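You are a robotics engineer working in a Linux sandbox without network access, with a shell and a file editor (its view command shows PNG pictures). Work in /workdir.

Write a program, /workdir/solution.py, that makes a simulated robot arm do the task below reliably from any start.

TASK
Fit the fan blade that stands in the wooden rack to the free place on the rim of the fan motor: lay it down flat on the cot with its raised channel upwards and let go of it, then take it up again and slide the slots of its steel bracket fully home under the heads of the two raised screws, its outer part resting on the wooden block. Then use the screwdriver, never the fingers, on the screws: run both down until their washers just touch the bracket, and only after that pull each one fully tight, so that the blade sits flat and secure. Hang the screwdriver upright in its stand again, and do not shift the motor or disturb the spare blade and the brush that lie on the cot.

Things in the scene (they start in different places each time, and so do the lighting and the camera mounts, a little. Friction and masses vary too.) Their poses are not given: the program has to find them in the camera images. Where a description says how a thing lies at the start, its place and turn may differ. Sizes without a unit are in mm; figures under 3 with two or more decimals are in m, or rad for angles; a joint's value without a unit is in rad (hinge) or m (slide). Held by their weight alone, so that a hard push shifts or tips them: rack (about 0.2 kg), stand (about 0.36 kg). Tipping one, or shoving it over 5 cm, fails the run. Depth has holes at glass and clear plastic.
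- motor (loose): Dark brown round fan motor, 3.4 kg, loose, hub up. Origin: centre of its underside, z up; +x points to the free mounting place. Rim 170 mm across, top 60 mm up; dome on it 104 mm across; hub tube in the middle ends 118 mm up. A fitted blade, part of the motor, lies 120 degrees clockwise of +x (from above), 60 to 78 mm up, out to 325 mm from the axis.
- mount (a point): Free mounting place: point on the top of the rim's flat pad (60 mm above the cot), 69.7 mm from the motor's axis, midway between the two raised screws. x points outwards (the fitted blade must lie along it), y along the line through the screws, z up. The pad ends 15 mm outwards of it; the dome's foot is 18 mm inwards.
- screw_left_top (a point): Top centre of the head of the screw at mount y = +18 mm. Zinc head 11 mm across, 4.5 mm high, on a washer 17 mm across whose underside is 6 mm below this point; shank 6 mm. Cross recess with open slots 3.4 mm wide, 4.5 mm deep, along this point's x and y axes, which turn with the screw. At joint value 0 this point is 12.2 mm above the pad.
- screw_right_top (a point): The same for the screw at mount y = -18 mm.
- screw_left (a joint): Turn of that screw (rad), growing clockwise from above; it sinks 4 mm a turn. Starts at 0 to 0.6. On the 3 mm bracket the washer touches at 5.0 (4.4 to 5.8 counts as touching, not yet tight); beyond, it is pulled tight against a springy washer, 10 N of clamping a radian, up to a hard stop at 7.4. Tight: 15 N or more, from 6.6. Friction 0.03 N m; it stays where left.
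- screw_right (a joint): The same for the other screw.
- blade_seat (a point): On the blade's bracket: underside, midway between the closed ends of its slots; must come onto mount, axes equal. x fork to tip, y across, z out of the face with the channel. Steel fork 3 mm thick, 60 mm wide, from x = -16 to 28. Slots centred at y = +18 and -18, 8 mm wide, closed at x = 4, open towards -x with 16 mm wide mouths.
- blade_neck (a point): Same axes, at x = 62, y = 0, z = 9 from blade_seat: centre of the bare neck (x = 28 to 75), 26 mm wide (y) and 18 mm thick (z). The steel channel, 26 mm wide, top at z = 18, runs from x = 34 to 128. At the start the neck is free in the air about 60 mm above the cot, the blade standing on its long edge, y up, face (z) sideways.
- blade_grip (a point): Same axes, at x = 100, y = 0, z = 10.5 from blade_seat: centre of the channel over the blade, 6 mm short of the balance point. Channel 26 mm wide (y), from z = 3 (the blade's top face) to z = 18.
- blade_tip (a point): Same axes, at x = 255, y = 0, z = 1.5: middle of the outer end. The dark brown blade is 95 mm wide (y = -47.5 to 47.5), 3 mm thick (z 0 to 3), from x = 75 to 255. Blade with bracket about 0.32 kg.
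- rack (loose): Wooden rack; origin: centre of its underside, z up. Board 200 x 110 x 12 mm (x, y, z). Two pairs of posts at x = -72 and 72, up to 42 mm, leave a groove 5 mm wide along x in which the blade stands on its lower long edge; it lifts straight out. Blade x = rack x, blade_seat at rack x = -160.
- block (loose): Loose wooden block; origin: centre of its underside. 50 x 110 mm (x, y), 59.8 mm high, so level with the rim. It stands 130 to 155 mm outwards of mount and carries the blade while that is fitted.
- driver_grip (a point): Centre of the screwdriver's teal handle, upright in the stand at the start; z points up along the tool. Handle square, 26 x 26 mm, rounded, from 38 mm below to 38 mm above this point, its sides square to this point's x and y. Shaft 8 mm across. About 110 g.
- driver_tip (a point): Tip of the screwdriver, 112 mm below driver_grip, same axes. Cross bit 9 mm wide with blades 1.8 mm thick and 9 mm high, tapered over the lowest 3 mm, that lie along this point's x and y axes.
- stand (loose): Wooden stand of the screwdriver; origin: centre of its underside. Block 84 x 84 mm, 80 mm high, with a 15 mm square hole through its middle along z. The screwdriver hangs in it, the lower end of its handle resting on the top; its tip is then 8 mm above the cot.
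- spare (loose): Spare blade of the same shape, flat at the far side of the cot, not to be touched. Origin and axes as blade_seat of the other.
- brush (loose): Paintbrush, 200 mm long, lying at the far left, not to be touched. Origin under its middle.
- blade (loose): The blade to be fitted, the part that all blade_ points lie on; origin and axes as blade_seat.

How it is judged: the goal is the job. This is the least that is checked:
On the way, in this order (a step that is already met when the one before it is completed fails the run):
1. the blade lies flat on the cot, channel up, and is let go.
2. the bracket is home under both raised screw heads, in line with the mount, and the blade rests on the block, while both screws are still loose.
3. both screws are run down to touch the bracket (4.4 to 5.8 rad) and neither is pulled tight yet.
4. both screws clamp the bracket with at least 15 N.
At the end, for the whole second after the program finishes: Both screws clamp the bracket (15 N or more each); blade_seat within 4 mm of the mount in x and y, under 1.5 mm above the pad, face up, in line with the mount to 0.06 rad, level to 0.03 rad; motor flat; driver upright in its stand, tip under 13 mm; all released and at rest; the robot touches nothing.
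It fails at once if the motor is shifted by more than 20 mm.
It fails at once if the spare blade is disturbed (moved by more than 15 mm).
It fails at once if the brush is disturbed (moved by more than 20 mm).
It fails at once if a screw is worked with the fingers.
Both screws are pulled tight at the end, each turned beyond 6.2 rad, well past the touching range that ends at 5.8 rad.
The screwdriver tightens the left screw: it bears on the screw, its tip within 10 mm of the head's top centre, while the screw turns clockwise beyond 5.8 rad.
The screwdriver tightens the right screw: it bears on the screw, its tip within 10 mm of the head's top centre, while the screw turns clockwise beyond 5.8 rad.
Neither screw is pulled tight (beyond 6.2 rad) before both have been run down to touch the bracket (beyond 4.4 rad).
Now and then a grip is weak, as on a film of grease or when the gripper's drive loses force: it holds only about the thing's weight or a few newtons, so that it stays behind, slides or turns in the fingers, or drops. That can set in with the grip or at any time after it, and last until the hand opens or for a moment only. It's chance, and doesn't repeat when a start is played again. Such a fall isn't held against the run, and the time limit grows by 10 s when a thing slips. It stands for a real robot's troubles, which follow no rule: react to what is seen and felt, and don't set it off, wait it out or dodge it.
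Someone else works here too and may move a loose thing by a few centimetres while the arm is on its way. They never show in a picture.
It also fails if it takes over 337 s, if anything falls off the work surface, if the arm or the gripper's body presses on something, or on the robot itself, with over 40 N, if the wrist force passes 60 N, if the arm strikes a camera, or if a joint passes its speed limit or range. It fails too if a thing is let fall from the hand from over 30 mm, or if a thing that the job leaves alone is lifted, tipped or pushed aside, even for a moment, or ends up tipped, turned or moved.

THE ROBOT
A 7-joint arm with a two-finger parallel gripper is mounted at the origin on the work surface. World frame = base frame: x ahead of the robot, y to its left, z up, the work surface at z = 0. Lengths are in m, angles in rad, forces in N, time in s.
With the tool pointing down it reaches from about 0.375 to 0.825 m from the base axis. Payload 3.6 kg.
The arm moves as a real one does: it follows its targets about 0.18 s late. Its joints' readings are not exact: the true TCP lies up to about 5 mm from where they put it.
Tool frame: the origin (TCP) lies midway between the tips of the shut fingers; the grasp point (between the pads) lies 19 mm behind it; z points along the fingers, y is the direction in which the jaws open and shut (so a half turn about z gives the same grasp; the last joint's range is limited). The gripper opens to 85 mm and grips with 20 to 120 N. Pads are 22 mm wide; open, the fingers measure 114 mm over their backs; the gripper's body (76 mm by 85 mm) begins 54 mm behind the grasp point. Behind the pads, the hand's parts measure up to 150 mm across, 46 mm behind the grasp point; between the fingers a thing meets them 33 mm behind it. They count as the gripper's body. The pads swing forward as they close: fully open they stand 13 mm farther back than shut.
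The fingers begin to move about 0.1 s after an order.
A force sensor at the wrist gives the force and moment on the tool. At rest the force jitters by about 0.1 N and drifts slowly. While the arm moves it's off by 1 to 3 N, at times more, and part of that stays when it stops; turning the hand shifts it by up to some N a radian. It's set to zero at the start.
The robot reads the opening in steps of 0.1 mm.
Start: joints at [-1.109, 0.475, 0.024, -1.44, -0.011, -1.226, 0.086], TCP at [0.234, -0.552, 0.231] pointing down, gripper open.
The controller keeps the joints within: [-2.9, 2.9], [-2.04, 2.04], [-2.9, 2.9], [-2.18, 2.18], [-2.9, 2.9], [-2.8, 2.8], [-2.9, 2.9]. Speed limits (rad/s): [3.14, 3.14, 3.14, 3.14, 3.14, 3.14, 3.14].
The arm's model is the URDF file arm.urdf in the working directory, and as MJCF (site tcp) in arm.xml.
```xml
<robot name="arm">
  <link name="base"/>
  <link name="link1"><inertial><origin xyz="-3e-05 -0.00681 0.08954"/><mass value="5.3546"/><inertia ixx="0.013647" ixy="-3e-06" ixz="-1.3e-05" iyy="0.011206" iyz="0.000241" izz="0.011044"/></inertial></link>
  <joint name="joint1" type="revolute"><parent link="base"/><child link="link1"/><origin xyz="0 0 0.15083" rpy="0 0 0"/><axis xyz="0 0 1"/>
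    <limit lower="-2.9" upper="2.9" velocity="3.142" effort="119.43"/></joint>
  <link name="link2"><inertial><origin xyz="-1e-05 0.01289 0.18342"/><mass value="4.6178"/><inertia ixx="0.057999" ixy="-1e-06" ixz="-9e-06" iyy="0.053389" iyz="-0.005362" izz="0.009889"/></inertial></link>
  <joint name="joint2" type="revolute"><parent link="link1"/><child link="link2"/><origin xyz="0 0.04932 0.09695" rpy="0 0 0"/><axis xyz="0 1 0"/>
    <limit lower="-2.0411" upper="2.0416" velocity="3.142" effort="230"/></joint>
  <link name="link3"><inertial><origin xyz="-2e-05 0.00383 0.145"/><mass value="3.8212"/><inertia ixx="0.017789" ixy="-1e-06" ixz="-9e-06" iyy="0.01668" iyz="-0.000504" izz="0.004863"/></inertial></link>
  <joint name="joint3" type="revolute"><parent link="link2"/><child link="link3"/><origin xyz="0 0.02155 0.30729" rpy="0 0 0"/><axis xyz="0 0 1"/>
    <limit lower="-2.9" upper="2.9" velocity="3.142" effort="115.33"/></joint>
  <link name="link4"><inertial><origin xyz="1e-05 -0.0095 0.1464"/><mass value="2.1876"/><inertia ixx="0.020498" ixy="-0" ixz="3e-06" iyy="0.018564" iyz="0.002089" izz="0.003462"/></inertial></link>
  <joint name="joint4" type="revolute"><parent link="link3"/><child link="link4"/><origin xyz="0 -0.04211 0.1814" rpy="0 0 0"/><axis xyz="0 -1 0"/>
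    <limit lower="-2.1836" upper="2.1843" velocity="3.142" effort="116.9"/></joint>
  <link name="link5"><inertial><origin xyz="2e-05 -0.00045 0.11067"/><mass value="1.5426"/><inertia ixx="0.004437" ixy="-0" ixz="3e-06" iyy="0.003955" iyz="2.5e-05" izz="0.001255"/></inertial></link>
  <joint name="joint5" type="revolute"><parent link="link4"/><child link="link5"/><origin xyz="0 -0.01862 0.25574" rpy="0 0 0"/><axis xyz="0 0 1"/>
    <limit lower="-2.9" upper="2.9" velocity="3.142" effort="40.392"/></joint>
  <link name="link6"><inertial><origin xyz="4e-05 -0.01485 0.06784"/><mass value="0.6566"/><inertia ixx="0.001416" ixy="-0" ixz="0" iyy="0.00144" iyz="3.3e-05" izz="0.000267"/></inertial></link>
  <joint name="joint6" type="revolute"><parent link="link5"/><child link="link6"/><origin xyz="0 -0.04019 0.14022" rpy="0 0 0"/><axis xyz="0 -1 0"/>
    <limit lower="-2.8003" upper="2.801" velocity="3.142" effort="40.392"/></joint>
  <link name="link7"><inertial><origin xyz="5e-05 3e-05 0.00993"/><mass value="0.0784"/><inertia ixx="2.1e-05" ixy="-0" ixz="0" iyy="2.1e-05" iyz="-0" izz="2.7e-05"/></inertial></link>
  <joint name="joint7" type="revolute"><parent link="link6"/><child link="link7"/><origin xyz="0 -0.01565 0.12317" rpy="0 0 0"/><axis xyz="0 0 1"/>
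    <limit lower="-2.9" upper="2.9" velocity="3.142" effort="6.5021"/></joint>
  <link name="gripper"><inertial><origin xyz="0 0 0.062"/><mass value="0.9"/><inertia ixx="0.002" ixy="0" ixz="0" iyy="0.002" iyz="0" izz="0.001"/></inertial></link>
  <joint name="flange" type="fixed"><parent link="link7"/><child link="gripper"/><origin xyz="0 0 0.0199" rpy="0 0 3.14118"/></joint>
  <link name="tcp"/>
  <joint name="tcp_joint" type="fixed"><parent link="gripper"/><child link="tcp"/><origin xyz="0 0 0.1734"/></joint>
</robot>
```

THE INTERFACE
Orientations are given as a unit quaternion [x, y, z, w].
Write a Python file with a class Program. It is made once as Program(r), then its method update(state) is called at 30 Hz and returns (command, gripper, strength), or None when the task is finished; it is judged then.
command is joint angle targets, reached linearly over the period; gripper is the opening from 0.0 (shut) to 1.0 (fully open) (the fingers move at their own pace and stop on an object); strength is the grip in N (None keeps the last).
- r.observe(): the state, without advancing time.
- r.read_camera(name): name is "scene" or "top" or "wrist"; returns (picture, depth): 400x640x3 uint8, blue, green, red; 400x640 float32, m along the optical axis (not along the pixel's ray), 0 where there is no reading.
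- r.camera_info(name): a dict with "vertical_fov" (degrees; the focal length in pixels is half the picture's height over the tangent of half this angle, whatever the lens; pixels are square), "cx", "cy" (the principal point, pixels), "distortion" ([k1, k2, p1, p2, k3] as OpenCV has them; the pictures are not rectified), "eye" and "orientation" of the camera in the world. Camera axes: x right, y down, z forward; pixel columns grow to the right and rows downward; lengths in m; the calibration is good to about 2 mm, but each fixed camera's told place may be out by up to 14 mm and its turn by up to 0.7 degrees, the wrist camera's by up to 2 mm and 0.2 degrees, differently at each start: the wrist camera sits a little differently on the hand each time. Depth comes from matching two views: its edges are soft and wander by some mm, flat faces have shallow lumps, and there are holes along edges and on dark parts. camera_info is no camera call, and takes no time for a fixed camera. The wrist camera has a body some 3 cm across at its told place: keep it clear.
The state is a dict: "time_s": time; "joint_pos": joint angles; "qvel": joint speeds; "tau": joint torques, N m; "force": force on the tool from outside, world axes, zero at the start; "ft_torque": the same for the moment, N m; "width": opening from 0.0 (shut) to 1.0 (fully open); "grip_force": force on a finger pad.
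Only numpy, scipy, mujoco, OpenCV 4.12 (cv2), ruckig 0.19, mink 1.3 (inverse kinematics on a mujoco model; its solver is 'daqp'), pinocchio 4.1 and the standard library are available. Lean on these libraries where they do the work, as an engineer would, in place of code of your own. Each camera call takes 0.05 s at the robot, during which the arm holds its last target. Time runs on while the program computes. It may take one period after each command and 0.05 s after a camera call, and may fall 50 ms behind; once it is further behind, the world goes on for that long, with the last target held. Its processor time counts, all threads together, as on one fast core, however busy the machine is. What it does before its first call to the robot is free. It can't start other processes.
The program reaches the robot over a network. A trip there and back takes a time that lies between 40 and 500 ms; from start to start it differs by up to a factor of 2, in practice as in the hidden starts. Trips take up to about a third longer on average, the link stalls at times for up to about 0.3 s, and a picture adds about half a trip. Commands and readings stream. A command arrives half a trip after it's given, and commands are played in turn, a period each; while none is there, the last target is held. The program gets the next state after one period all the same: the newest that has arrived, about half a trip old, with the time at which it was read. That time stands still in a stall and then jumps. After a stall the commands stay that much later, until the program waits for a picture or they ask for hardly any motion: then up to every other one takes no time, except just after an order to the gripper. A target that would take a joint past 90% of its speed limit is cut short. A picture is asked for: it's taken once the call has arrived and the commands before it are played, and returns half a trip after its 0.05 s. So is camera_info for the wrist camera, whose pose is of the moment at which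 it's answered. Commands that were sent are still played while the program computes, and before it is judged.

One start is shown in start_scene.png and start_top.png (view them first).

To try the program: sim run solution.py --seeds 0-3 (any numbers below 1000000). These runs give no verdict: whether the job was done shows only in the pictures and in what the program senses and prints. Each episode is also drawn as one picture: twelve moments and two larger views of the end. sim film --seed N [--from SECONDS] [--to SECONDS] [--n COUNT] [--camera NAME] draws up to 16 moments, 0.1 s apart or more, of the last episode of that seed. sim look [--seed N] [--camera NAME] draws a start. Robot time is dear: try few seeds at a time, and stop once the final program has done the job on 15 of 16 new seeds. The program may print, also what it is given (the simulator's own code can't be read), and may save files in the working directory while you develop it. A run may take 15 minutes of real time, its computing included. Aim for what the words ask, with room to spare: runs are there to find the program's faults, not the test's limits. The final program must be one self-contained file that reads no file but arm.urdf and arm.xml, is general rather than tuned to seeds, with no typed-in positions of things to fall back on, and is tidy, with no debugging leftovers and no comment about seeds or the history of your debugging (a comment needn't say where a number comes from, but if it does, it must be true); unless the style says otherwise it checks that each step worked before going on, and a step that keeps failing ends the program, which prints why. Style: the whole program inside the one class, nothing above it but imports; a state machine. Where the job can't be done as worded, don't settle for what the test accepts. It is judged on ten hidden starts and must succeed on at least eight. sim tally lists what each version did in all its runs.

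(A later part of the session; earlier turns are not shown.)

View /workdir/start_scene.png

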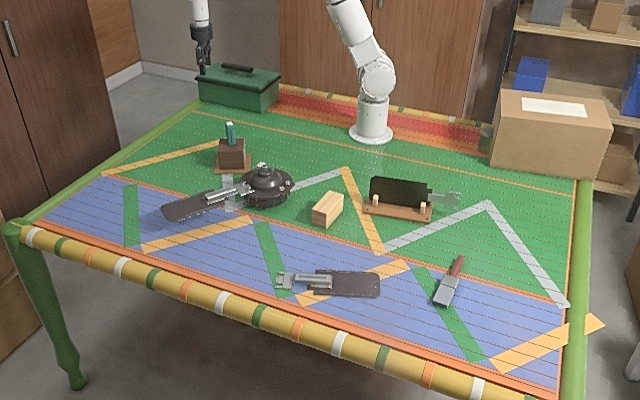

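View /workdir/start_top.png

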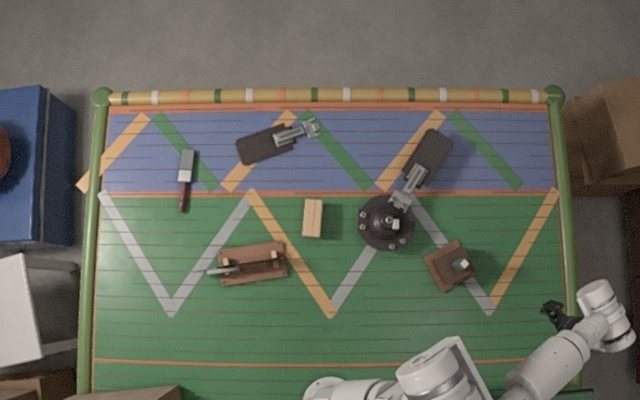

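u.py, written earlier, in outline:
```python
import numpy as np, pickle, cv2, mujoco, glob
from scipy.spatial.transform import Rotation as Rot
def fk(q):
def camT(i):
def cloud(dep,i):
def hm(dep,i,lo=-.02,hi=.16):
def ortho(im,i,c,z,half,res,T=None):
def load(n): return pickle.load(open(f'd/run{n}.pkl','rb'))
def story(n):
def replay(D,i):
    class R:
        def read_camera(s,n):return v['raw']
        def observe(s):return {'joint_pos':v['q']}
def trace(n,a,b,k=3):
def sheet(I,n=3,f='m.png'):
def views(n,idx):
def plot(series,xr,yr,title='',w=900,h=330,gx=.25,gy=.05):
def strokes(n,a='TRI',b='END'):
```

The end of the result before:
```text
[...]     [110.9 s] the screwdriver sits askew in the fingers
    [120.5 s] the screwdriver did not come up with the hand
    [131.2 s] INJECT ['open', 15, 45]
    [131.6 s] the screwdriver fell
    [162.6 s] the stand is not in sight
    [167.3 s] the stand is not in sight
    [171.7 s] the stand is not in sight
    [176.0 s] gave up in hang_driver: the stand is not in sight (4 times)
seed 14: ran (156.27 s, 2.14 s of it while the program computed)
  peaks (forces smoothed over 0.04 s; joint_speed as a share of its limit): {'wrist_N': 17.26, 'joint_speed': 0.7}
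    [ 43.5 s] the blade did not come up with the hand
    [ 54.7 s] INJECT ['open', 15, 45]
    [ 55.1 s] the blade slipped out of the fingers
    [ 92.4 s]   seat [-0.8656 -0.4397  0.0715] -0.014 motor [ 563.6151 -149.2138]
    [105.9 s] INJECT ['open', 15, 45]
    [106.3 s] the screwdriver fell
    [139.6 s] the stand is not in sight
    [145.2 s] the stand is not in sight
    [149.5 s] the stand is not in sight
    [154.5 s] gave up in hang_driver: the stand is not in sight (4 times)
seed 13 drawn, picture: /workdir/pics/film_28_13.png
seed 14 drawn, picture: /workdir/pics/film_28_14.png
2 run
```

```bash
cd /workdir; python3 -c "
from u import *
story(12)" | sed -n 15,50p; python3 -c "
from u import *
trace(12,97,103,8);trace(13,106,110,10)
I=[]
for n in (13,14):
    V=load(n)['V'];I+=[V[i]['raw'][0] for i in (-10,-9,-8,-7)];p,v=replay(load(n),-8);I.append(cv2.applyColorMap(np.uint8(np.clip(np.nan_to_num(v.height)/.16,0,1)*255),20));I.append([x for x in V if x['t']>(47 if n==13 else 55)][0]['raw'][0]);print(V[-8]['q'],replay(load(n),-7)[0].tip_in_hand)
    for b in p.blobs(abs(v.height-.08)<.004,300):print(b.sum(),p.rectangle(b,v.points))
sheet(I)"
```

View /workdir/m.png

```text
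  17.2      find_standing_blade True [433.6983 349.5384  58.4253] [-1.5913  0.      1.5708]
  17.2      choose_site  [282.1758 585.9777  -1.0747] [-1.5913  0.      0.    ]
  22.9 carry_to_site
  25.2 INJECT ['open', 15, 30]
  25.6 the blade slipped out of the fingers
  25.6 search_blade
  30.4      view 6
  30.4      find_standing_blade False [276.084  584.6219 105.5173] [-1.5861  0.0026  0.5951]
  30.4      find_lying_blade True [279.9324 604.6776  -1.5153] [-1.5363  0.      0.    ]
  30.4 take_by_channel
  33.4      view 7
  33.4      find_lying_blade True [279.6399 605.2139  -1.501 ] [-1.5319  0.      0.    ]
  35.2      view 8
  35.2      find_lying_blade True [279.7938 604.5991  -1.3697] [-1.5279  0.      0.    ]
  40.5 carry_to_mount
  45.9      view 9
  45.9 the blade has shifted in the fingers
  45.9      find_blade_in_hand True [102.4904  -0.       9.9973] [3.1416 0.0046 3.1416]
  45.9      find_screws True [576.0547  -1.7783  58.5844] [1.3751 0.     0.    ] [0.2457 0.1382] [np.float64(0.83), np.float64(0.83)] 36.2
  48.7 slide_home
  48.8      view 10
  48.8      find_blade_in_hand True [102.4904  -0.       9.9973] [3.1416 0.0046 3.1416]
  62.1 INJECT ['block']
  65.4 check_fit
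  68.5      view 11
  68.5      find_screws True [575.6909  -2.2205  58.5844] [1.38 0.   0.  ] [0.2418 0.1299] [np.float64(0.79), np.float64(0.76)] 36.16
  68.5      find_lying_blade True [580.789   22.598   58.4878] [1.3742 0.     0.    ]
  68.5   seat [25.3349 -0.2996 -0.0966] -0.006 motor [562.4746 -70.656 ]
  68.5 the bracket is not home
  68.5 take_by_channel
  72.8      view 12
  72.8      find_lying_blade True [581.5531  22.2598  58.3991] [1.377 0.    0.   ]
  74.7      view 13
  74.7      find_lying_blade True [581.6778  22.7549  58.3733] [1.3786 0.     0.    ]
  74.7   seat [25.6575 -1.1425 -0.2112] -0.001 motor [562.4746 -70.656 ]
  80.6 carry_to_mount
97.25 [601.3 125.8  66.3] [601.9 127.6  64.7] q7 2.048 2.050 [-0.3  0.9  6.8] [-0.    0.02  0.04] 23.9 67
97.53 [601.3 125.8  66.3] [601.9 127.6  64.7] q7 2.048 2.050 [-0.2  0.9  6.7] [-0.    0.02  0.02] 23.9 67
97.79 [601.3 125.8  66.3] [601.9 127.6  64.7] q7 2.048 2.050 [-0.2  0.9  6.7] [-0.01  0.05  0.02] 23.9 67
98.05 [601.3 125.8  66.3] [601.9 127.6  64.7] q7 2.048 2.050 [-0.1  0.8  6.7] [0.01 0.03 0.01] 23.9 67
98.31 [601.3 125.8  66.3] [601.9 127.6  64.7] q7 2.048 2.050 [-0.2  0.9  6.8] [0.   0.05 0.02] 23.9 67
98.58 [601.3 125.8  66.3] [601.9 127.6  64.7] q7 2.048 2.050 [-0.   0.9  6.8] [-0.01  0.03  0.02] 23.9 67
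98.85 [601.3 125.8  66.3] [601.9 127.6  64.7] q7 2.048 2.050 [-0.1  0.8  6.9] [-0.    0.03  0.02] 23.9 67
99.12 [601.3 125.8  66.3] [601.9 127.6  64.7] q7 2.048 2.050 [-0.1  0.9  6.9] [-0.01  0.02  0.01] 23.9 67
99.38 [601.3 125.8  66.3] [601.9 127.6  64.7] q7 2.048 2.050 [-0.1  1.   6.8] [0.   0.04 0.02] 23.9 67
99.66 [601.3 125.8  66.3] [601.9 127.6  64.7] q7 2.048 2.050 [-0.1  1.   6.8] [-0.02  0.03  0.02] 23.9 67
99.92 [601.3 125.8  66.3] [601.9 127.6  64.7] q7 2.048 2.050 [-0.2  1.2  6.7] [-0.01  0.03  0.03] 23.9 67
100.18 [601.3 125.8  66.3] [601.9 127.6  64.7] q7 2.048 2.050 [-0.1  1.   6.7] [-0.    0.04  0.  ] 23.9 67
100.37 [601.3 125.8  66.3] [601.9 127.6  64.7] q7 2.048 2.050 [-0.1  0.9  6.8] [-0.01  0.04  0.01] 23.9 67
100.72 [601.3 125.8  66.3] [601.9 127.6  64.7] q7 2.048 2.050 [-0.2  1.   6.8] [0.   0.03 0.02] 23.9 67
100.99 [601.3 125.8  66.3] [601.9 127.6  64.7] q7 2.048 2.050 [-0.2  0.9  6.7] [0.01 0.01 0.03] 23.9 67
101.25 [601.  124.3  66.3] [601.9 127.6  64.7] q7 2.045 2.050 [-0.2  1.   6.8] [0.01 0.04 0.01] 23.9 67
101.52 [600.6 122.2  66.3] [601.9 127.6  64.7] q7 2.042 2.050 [0.  0.8 9.1] [-0.03  0.02  0.03] 23.9 68
101.78 [600.3 120.9  66.2] [602.  127.4  64.6] q7 2.040 2.049 [-0.8  4.6 11.7] [ 0.67  0.24 -0.01] 23.9 68
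102.04 [601.5 125.6  65.1] [602.1 125.7  64.6] q7 2.046 2.046 [-0.3  4.2 11.5] [0.63 0.2  0.01] 23.9 68
102.32 [601.9 127.6  64.6] [602.1 125.1  64.6] q7 2.049 2.045 [-0.6  3.9 12.3] [0.57 0.24 0.02] 23.9 68
102.59 [601.9 127.6  64.6] [602.1 125.1  64.6] q7 2.049 2.046 [ 0.2  0.6 11.4] [-0.04  0.09  0.07] 23.9 68
102.86 [601.9 127.6  65.5] [601.7 125.7  63.8] q7 2.049 2.048 [-0.3  0.8  0.1] [-0.04 -0.02  0.03] 50.0 0
106.12 [ 492.8 -385.9  122.7] [ 490.8 -384.6  117.2] q7 -0.575 -0.574 [ 1.3 -2.2  3.1] [ 0.06 -0.04  0.05] 25.1 65
106.44 [ 491.  -384.7  126.4] [ 490.8 -384.6  117.2] q7 -0.575 -0.574 [ 1.4 -2.3  0.9] [-0.01 -0.02  0.06] 25.1 65
106.79 [ 490.7 -384.5  127.1] [ 490.8 -384.5  124.3] q7 -0.575 -0.575 [ 1.  -2.  -1.4] [ 0.   -0.    0.06] 25.0 70
107.12 [ 490.7 -384.5  127. ] [ 490.6 -384.6  126.9] q7 -0.575 -0.575 [ 1.1 -2.3 -1.4] [-0.    0.    0.08] 25.0 70
107.77 [ 490.7 -384.5  125.7] [ 490.7 -384.6  127.1] q7 -0.575 -0.575 [ 1.  -2.1 -1.4] [-0.01 -0.01  0.07] 25.0 70
108.12 [ 490.7 -384.5  124.4] [ 490.9 -384.8  127.1] q7 -0.575 -0.575 [ 0.9 -2.4 -1.2] [ 0.   -0.01  0.06] 25.0 70
108.46 [ 490.7 -384.5  123.1] [ 491.9 -385.5  127.1] q7 -0.575 -0.575 [ 1.2 -2.1 -1.2] [-0.01 -0.01  0.06] 25.0 70
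108.78 [ 490.7 -384.5  121.7] [ 490.9 -385.   124.2] q7 -0.575 -0.575 [ 1.1 -2.1 -1.1] [-0.02 -0.01  0.07] 25.0 70
109.12 [ 490.7 -384.5  120.4] [ 490.6 -384.8  122.1] q7 -0.575 -0.575 [ 1.2 -2.4 -1.3] [-0.   -0.01  0.06] 25.0 70
109.45 [ 490.7 -384.5  119.2] [ 490.7 -384.9  121.1] q7 -0.575 -0.576 [ 0.6 -1.7  2.3] [0.13 0.08 0.06] 25.0 71
109.79 [ 490.7 -384.5  119.2] [ 491. -385.  120.] q7 -0.575 -0.577 [ 1.4 -2.1 -0.6] [ 0.01 -0.01  0.07] 30.9 0
[-1.4093  1.0707  0.0003 -0.922   1.284  -2.1329 -2.0758] [[-0.0003  0.     -1.     -0.1238]
 [ 0.      1.      0.      0.    ]
 [ 1.      0.     -0.0003 -0.0333]
 [ 0.      0.      0.      1.    ]]
388 (array([ 0.5818, -0.0943]), np.float64(2.3722082372982465), array([0.0767, 0.0457]))
[-1.516   1.0815 -0.     -0.9141  1.2186 -2.2222 -2.1153] [[ 0.1007  0.     -0.9949 -0.1289]
 [ 0.      1.      0.      0.    ]
 [ 0.9949  0.      0.1007 -0.0193]
 [ 0.      0.      0.      1.    ]]
321 (array([ 0.5608, -0.1451]), np.float64(1.011252838315076), array([0.0811, 0.0711]))
```

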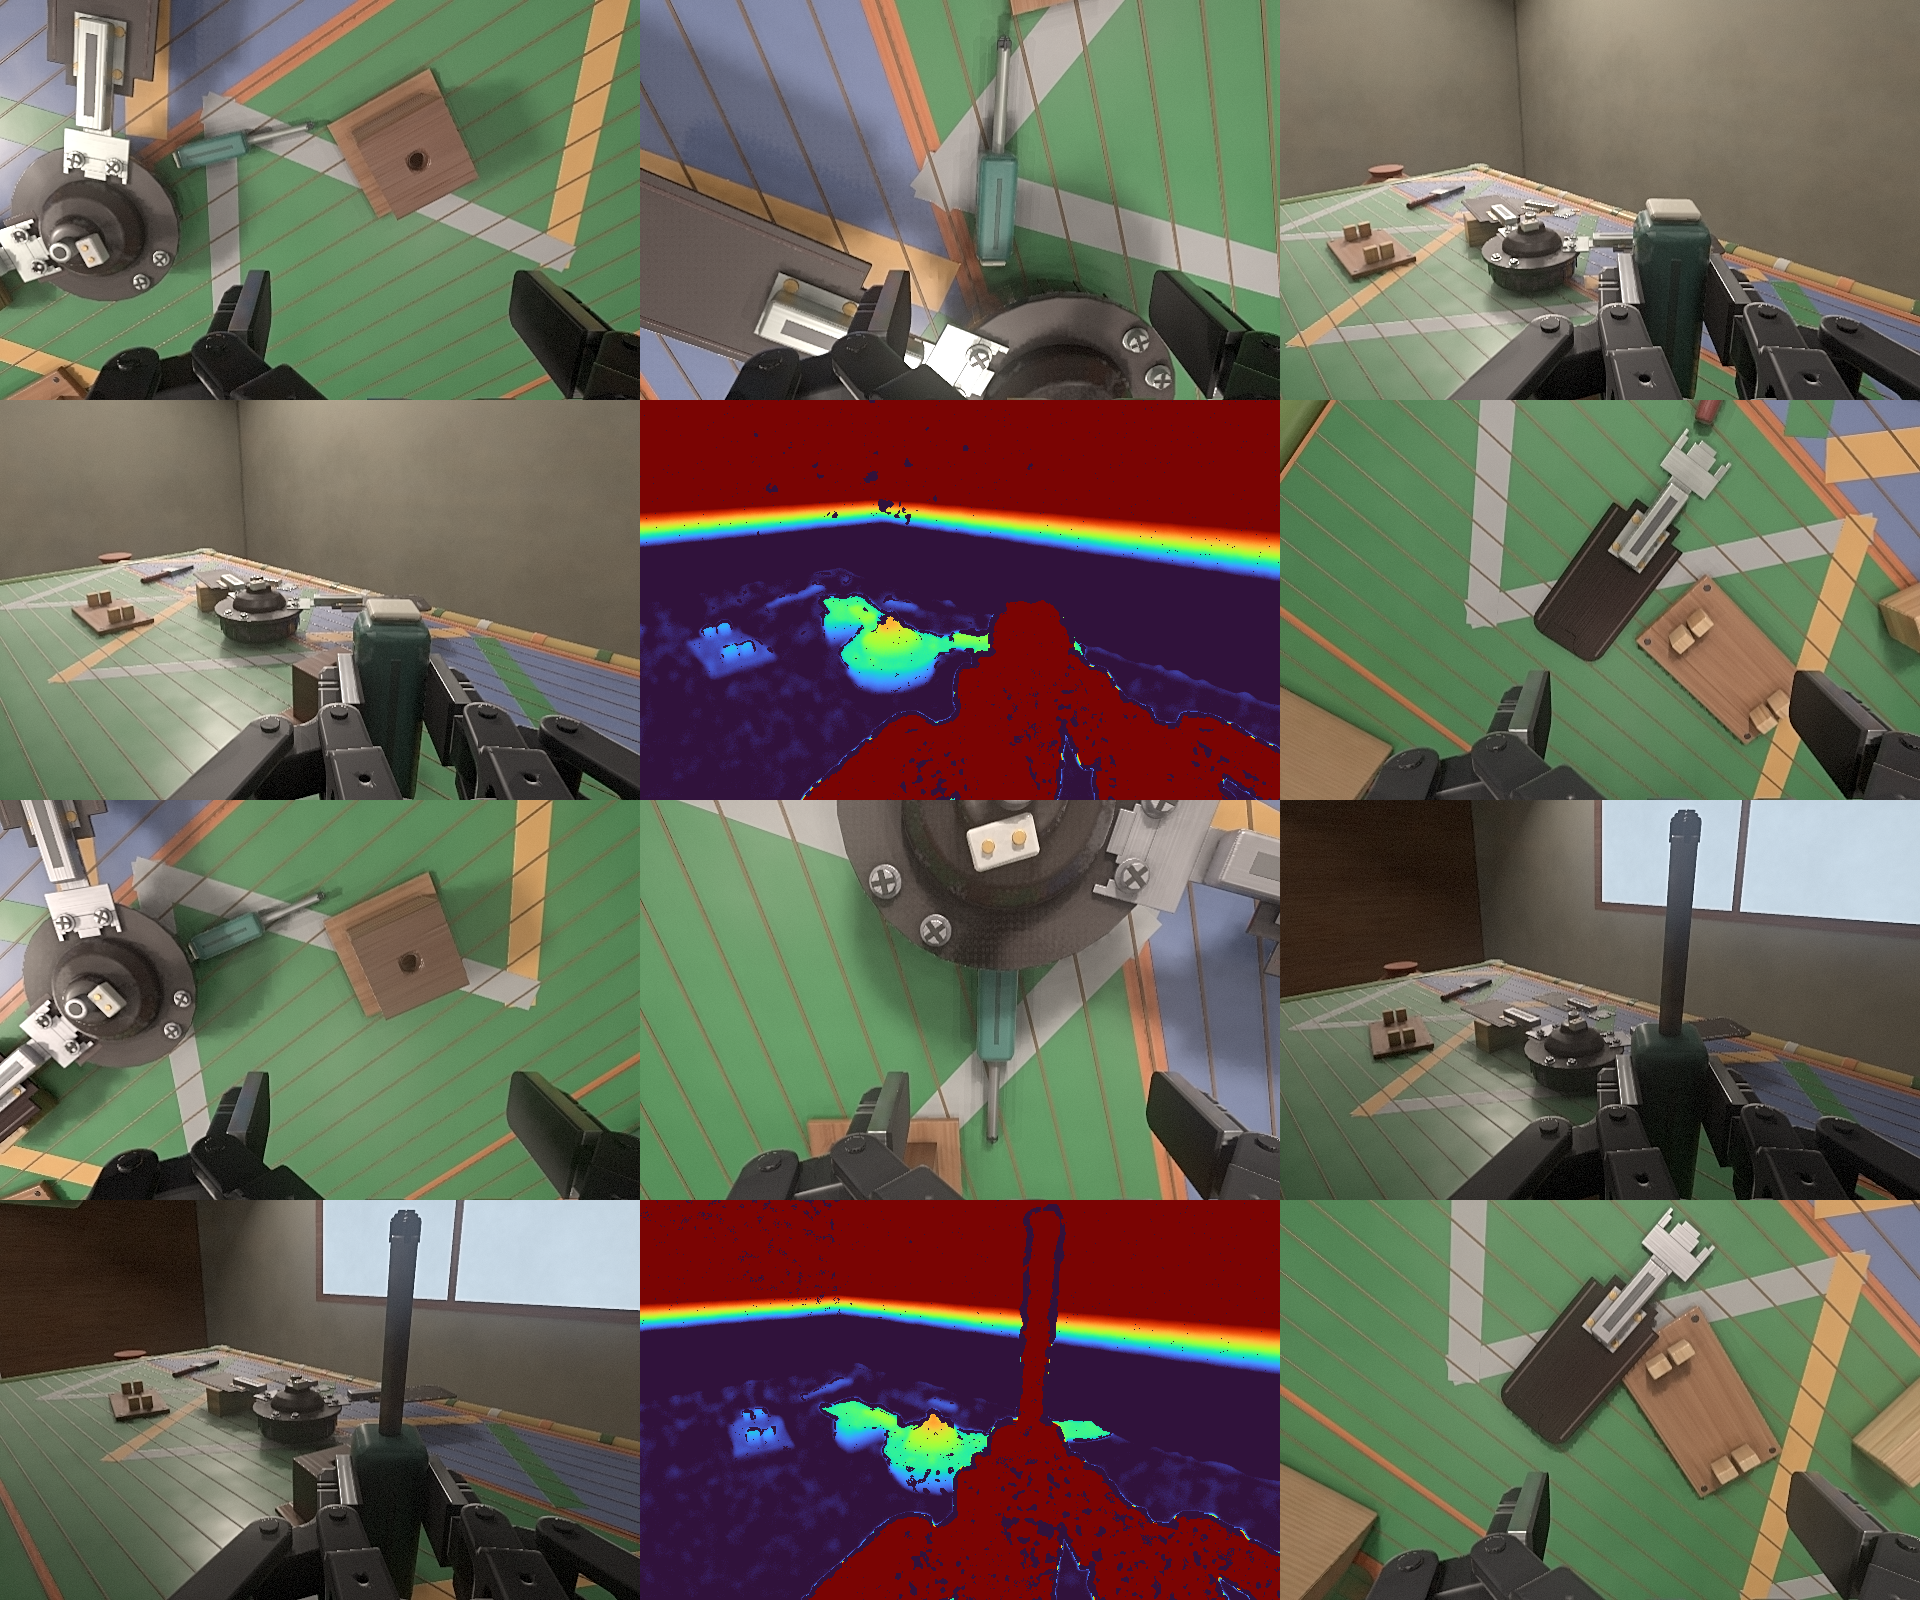

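```bash
cd /workdir; python3 -c "
from u import *
trace(12,88.6,95,6)
def g(q):
    dd.qpos[:]=q;dd.qvel[:]=0;mujoco.mj_forward(m,dd);return dd.qfrc_bias.copy()
for n in range(5,15):
    D=load(n);L=D['L'];print(n,np.percentile([abs(l[0]['tau']-g(l[0]['joint_pos'])) for l in L[30:450]],60,axis=0),[round(b[0]-a[0],1) for a,b in zip([s for s in D['S'] if s[1]=='slide_home'],[s for s in D['S'] if s[1]=='check_fit'])])
D=load(13);i=[k for k,x in enumerate(D['V']) if 106.5<x['t']<108][0];p,v=replay(D,i);print(p.find_driver_in_hand(v));trace(13,92,98,10);trace(13,103.5,106,8);views(13,range(i-5,i+1))"
```

View /workdir/m.png

```text
88.66 [601.7 127.7  66.4] [601.7 127.6  68.1] q7 2.051 2.051 [-0.4  0.8 -3.6] [-0.05 -0.02  0.02] 23.9 66
88.85 [601.7 127.7  65.7] [601.7 127.6  67.4] q7 2.051 2.051 [-0.2  0.7 -3.6] [-0.05  0.01  0.01] 23.9 66
89.06 [601.7 127.7  64.9] [601.7 127.6  66.6] q7 2.051 2.051 [-0.1  0.6 -3.6] [-0.04 -0.01  0.01] 23.9 66
89.26 [601.7 127.7  64.1] [601.7 127.6  65.8] q7 2.051 2.051 [-0.2  0.8 -3.7] [-0.04 -0.02  0.03] 23.9 66
89.46 [601.7 127.7  63.3] [601.7 127.6  65. ] q7 2.051 2.051 [-0.3  0.6 -3.7] [-0.03 -0.01  0.01] 23.9 66
89.65 [604.5 128.6  68.3] [601.9 127.6  64.7] q7 2.051 2.050 [-1.5  0.4  1.9] [-0.04  0.27  0.01] 23.9 67
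89.86 [602.7 128.   68.7] [602.1 127.7  64.7] q7 2.051 2.050 [-3.2  0.2  8.9] [-0.1   0.61  0.01] 23.9 68
90.06 [601.7 127.7  69. ] [602.1 127.7  64.7] q7 2.051 2.050 [-3.1  0.2  8.8] [-0.12  0.62  0.01] 23.9 68
90.23 [601.7 127.7  69. ] [602.1 127.7  64.7] q7 2.051 2.050 [-0.   0.7  6.5] [-0.03 -0.01  0.01] 23.9 67
90.45 [601.7 127.7  69. ] [602.1 127.7  64.7] q7 2.051 2.050 [1.5 1.  5.5] [ 0.01 -0.29  0.03] 23.9 67
90.66 [601.7 127.7  69. ] [601.9 127.6  64.7] q7 2.051 2.050 [1.8 1.1 5.4] [ 0.05 -0.38  0.  ] 23.9 67
90.85 [601.7 127.7  69. ] [601.9 127.6  64.7] q7 2.051 2.050 [1.8 1.  5.2] [ 0.06 -0.37 -0.  ] 23.9 67
91.05 [601.7 127.7  69. ] [601.9 127.6  64.7] q7 2.051 2.050 [1.7 1.1 5.3] [ 0.06 -0.36  0.01] 23.9 67
91.24 [601.7 127.7  69. ] [601.9 127.6  64.7] q7 2.051 2.050 [1.8 1.2 5.4] [ 0.04 -0.36  0.03] 23.9 67
91.46 [601.7 127.7  69. ] [601.9 127.6  64.7] q7 2.051 2.050 [1.9 1.2 5.3] [ 0.05 -0.36  0.03] 23.9 67
91.66 [601.7 127.7  69. ] [601.9 127.6  64.7] q7 2.051 2.050 [1.7 1.1 5.5] [ 0.05 -0.36  0.03] 23.9 67
91.84 [601.7 127.7  69. ] [601.9 127.6  64.7] q7 2.051 2.050 [1.7 1.1 5.3] [ 0.03 -0.37  0.02] 23.9 67
92.05 [601.7 127.7  69. ] [601.9 127.6  64.7] q7 2.051 2.050 [1.7 1.1 5.5] [ 0.06 -0.36  0.03] 23.9 67
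92.26 [601.7 127.7  69. ] [601.9 127.6  64.7] q7 2.051 2.050 [1.6 1.3 5.4] [ 0.04 -0.35  0.02] 23.9 67
92.46 [601.7 127.7  69. ] [601.9 127.6  64.7] q7 2.051 2.050 [1.5 1.2 5.4] [ 0.05 -0.38  0.02] 23.9 67
92.65 [601.7 127.8  68.8] [601.9 127.6  64.7] q7 2.051 2.050 [1.7 1.2 5.3] [ 0.06 -0.36  0.01] 23.9 67
92.86 [601.8 128.4  67. ] [601.9 127.6  64.7] q7 2.052 2.050 [1.7 1.3 5.3] [ 0.05 -0.34  0.02] 23.9 67
93.05 [601.9 128.7  66.3] [601.9 127.6  64.7] q7 2.052 2.050 [1.7 1.  5.3] [ 0.05 -0.36  0.02] 23.9 67
93.24 [601.9 128.7  66.3] [601.9 127.6  64.7] q7 2.052 2.051 [1.5 1.2 5.5] [ 0.04 -0.34  0.03] 23.9 67
93.46 [601.9 128.7  66.3] [601.9 127.6  64.7] q7 2.052 2.051 [-0.1  0.8  6.8] [-0.02  0.02  0.07] 23.9 67
93.66 [601.9 128.7  66.3] [601.9 127.6  64.7] q7 2.052 2.051 [-0.1  0.8  6.7] [-0.03  0.02  0.06] 23.9 67
93.85 [601.9 128.7  66.3] [601.9 127.6  64.7] q7 2.052 2.051 [-0.   0.6  6.7] [-0.02  0.02  0.06] 23.9 67
94.06 [601.9 128.7  66.3] [601.9 127.6  64.7] q7 2.052 2.051 [-0.1  0.8  6.7] [-0.02  0.02  0.06] 23.9 67
94.25 [601.9 128.7  66.3] [601.9 127.6  64.7] q7 2.052 2.051 [-0.1  0.8  6.8] [0.   0.01 0.07] 23.9 67
94.46 [601.9 128.7  66.3] [601.9 127.6  64.7] q7 2.052 2.051 [-0.1  0.8  6.8] [-0.02  0.03  0.07] 23.9 67
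94.66 [601.9 128.7  66.3] [601.9 127.6  64.7] q7 2.052 2.051 [-0.2  0.9  6.7] [-0.03  0.02  0.06] 23.9 67
94.84 [601.9 128.7  66.3] [601.9 127.6  64.7] q7 2.052 2.051 [-0.1  0.8  6.5] [-0.02  0.02  0.08] 23.9 67
5 [ 2.448  10.435   1.9976  4.7572  0.5164  0.7234  0.1418] [17.5]
6 [ 2.6445 11.1326  1.9011  4.7549  0.6639  0.7139  0.1429] [15.0]
7 [ 2.5503 10.6937  1.8396  4.7802  0.5731  0.7168  0.1496] [14.8]
8 [ 2.6066 10.9676  2.1827  4.7588  0.738   0.7089  0.1527] [22.2]
9 [ 2.5549 10.3227  1.9942  4.7164  0.6456  0.7272  0.1472] [20.1]
10 [ 2.5571 11.2017  2.0843  4.7714  0.742   0.7167  0.1453] [22.8]
11 [ 2.5944 10.9344  1.5846  4.7664  0.8792  0.7342  0.1445] [23.1]
12 [ 2.537  10.8706  2.2203  4.7665  0.848   0.7179  0.144 ] [16.6, 16.5, 16.8, 16.5]
13 [ 2.7049 10.9155  1.8271  4.7476  0.6482  0.7188  0.146 ] [15.9]
14 [ 2.56   10.8053  2.0159  4.7983  0.5846  0.7164  0.1479] [14.2]
[[ 1.      0.     -0.0045 -0.0009]
 [ 0.      1.      0.      0.    ]
 [ 0.0045  0.      1.      0.1136]
 [ 0.      0.      0.      1.    ]]
92.48 [ 490.7 -384.6  177.5] [ 491.  -384.9  190. ] q7 -0.577 -0.593 [ 1.1 -2.3  0. ] [ 0.01 -0.    0.06] 85.1 0
92.81 [ 490.6 -384.6  172.1] [ 490.8 -384.6  179.9] q7 -0.570 -0.581 [ 0.9 -2.3  0.4] [0.01 0.01 0.06] 70.0 0
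93.14 [ 490.6 -384.6  172.1] [ 490.7 -384.4  172.4] q7 -0.570 -0.571 [ 1.  -2.3  0.1] [-0.01 -0.01  0.08] 70.0 0
93.47 [ 490.6 -384.6  167.3] [ 490.7 -384.4  172.1] q7 -0.570 -0.570 [ 1.  -2.1 -0. ] [0.   0.01 0.07] 70.0 0
93.81 [ 490.6 -384.6  157.4] [ 490.7 -384.4  168.7] q7 -0.570 -0.570 [ 0.9 -2.   0.3] [ 0.01 -0.    0.06] 70.0 0
94.14 [ 490.6 -384.6  147.5] [ 490.7 -384.4  159.1] q7 -0.570 -0.570 [ 0.8 -2.   0.2] [0.01 0.01 0.06] 70.0 0
94.47 [ 490.6 -384.6  137.6] [ 490.7 -384.4  149.3] q7 -0.570 -0.570 [ 0.8 -2.3  0. ] [ 0.   -0.01  0.06] 70.0 0
94.79 [ 490.6 -384.6  127.7] [ 490.7 -384.4  139.9] q7 -0.570 -0.570 [ 1.1 -2.1 -0. ] [0.01 0.01 0.06] 70.0 0
95.14 [ 490.6 -384.6  117.9] [ 490.7 -384.4  129.5] q7 -0.570 -0.570 [ 0.8 -1.7  0.3] [0.   0.   0.07] 70.0 0
95.47 [ 490.6 -384.6  117.1] [ 490.7 -384.4  119.7] q7 -0.570 -0.570 [ 1.1 -2.2  0. ] [-0.03 -0.    0.07] 70.0 0
95.81 [ 490.6 -384.6  117.1] [ 490.7 -384.4  117.2] q7 -0.570 -0.570 [ 1.  -2.2  0. ] [0.   0.01 0.09] 70.0 0
96.14 [ 490.6 -384.6  117.1] [ 490.6 -384.6  117.1] q7 -0.570 -0.570 [ 1.  -2.2 -0.1] [-0.01 -0.01  0.06] 50.9 0
96.47 [ 490.6 -384.6  117.1] [ 490.6 -384.8  117.2] q7 -0.570 -0.570 [ 1.  -2.2  3.3] [ 0.02 -0.05  0.07] 25.1 65
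96.82 [ 490.6 -384.6  117.1] [ 490.6 -384.8  117.1] q7 -0.570 -0.570 [ 0.9 -2.2 -0.1] [ 0.   -0.02  0.07] 25.7 17
97.14 [ 490.6 -384.6  117.1] [ 490.5 -384.8  117.1] q7 -0.570 -0.570 [ 1.  -2.2 -0. ] [ 0.01 -0.01  0.06] 25.7 17
97.47 [ 490.6 -384.6  117.1] [ 490.6 -384.8  117.1] q7 -0.570 -0.570 [ 0.9 -2.2  0. ] [-0.01 -0.01  0.07] 64.6 0
97.79 [ 490.6 -384.6  142. ] [ 490.6 -384.8  117.1] q7 -0.570 -0.570 [ 1.1 -2.2  0.1] [-0.    0.01  0.06] 70.0 0
103.53 [ 490.7 -384.5  149.5] [ 490.9 -384.3  160.8] q7 -0.575 -0.575 [ 0.8 -2.  -0. ] [-0.02 -0.01  0.08] 70.0 0
103.78 [ 490.7 -384.5  141.6] [ 490.9 -384.3  153.2] q7 -0.575 -0.575 [ 1.  -2.3  0.3] [ 0.   -0.01  0.06] 70.0 0
104.06 [ 490.7 -384.5  133.7] [ 490.9 -384.3  145.1] q7 -0.575 -0.575 [ 0.7 -2.4 -0.2] [-0.01  0.01  0.07] 70.0 0
104.33 [ 490.7 -384.5  125.8] [ 490.9 -384.3  137.1] q7 -0.575 -0.575 [ 1.2 -2.5  0.2] [ 0.01 -0.02  0.06] 70.0 0
104.59 [ 490.7 -384.5  117.9] [ 490.9 -384.3  129.2] q7 -0.575 -0.575 [ 1.1 -1.8  0.2] [0.   0.01 0.06] 70.0 0
104.86 [ 490.7 -384.5  117.1] [ 490.9 -384.3  121.3] q7 -0.575 -0.575 [ 0.9 -2.3 -0. ] [-0.   -0.    0.06] 70.0 0
105.13 [ 490.7 -384.5  117.1] [ 490.9 -384.3  117.3] q7 -0.575 -0.575 [ 1.1 -2.3  0. ] [-0.02 -0.03  0.06] 70.0 0
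105.39 [ 490.7 -384.5  117.1] [ 491.  -384.3  117.1] q7 -0.575 -0.575 [ 1.2 -2.2  0.1] [ 0.01 -0.    0.07] 70.0 0
105.66 [ 490.7 -384.5  117.1] [ 490.8 -384.4  117.1] q7 -0.575 -0.575 [ 1.2 -2.1 -0.1] [-0.01 -0.    0.06] 34.5 0
105.92 [ 490.7 -384.5  117.1] [ 490.8 -384.6  117.2] q7 -0.575 -0.574 [ 1.3 -2.2  3.4] [ 0.07 -0.03  0.08] 25.1 65
```

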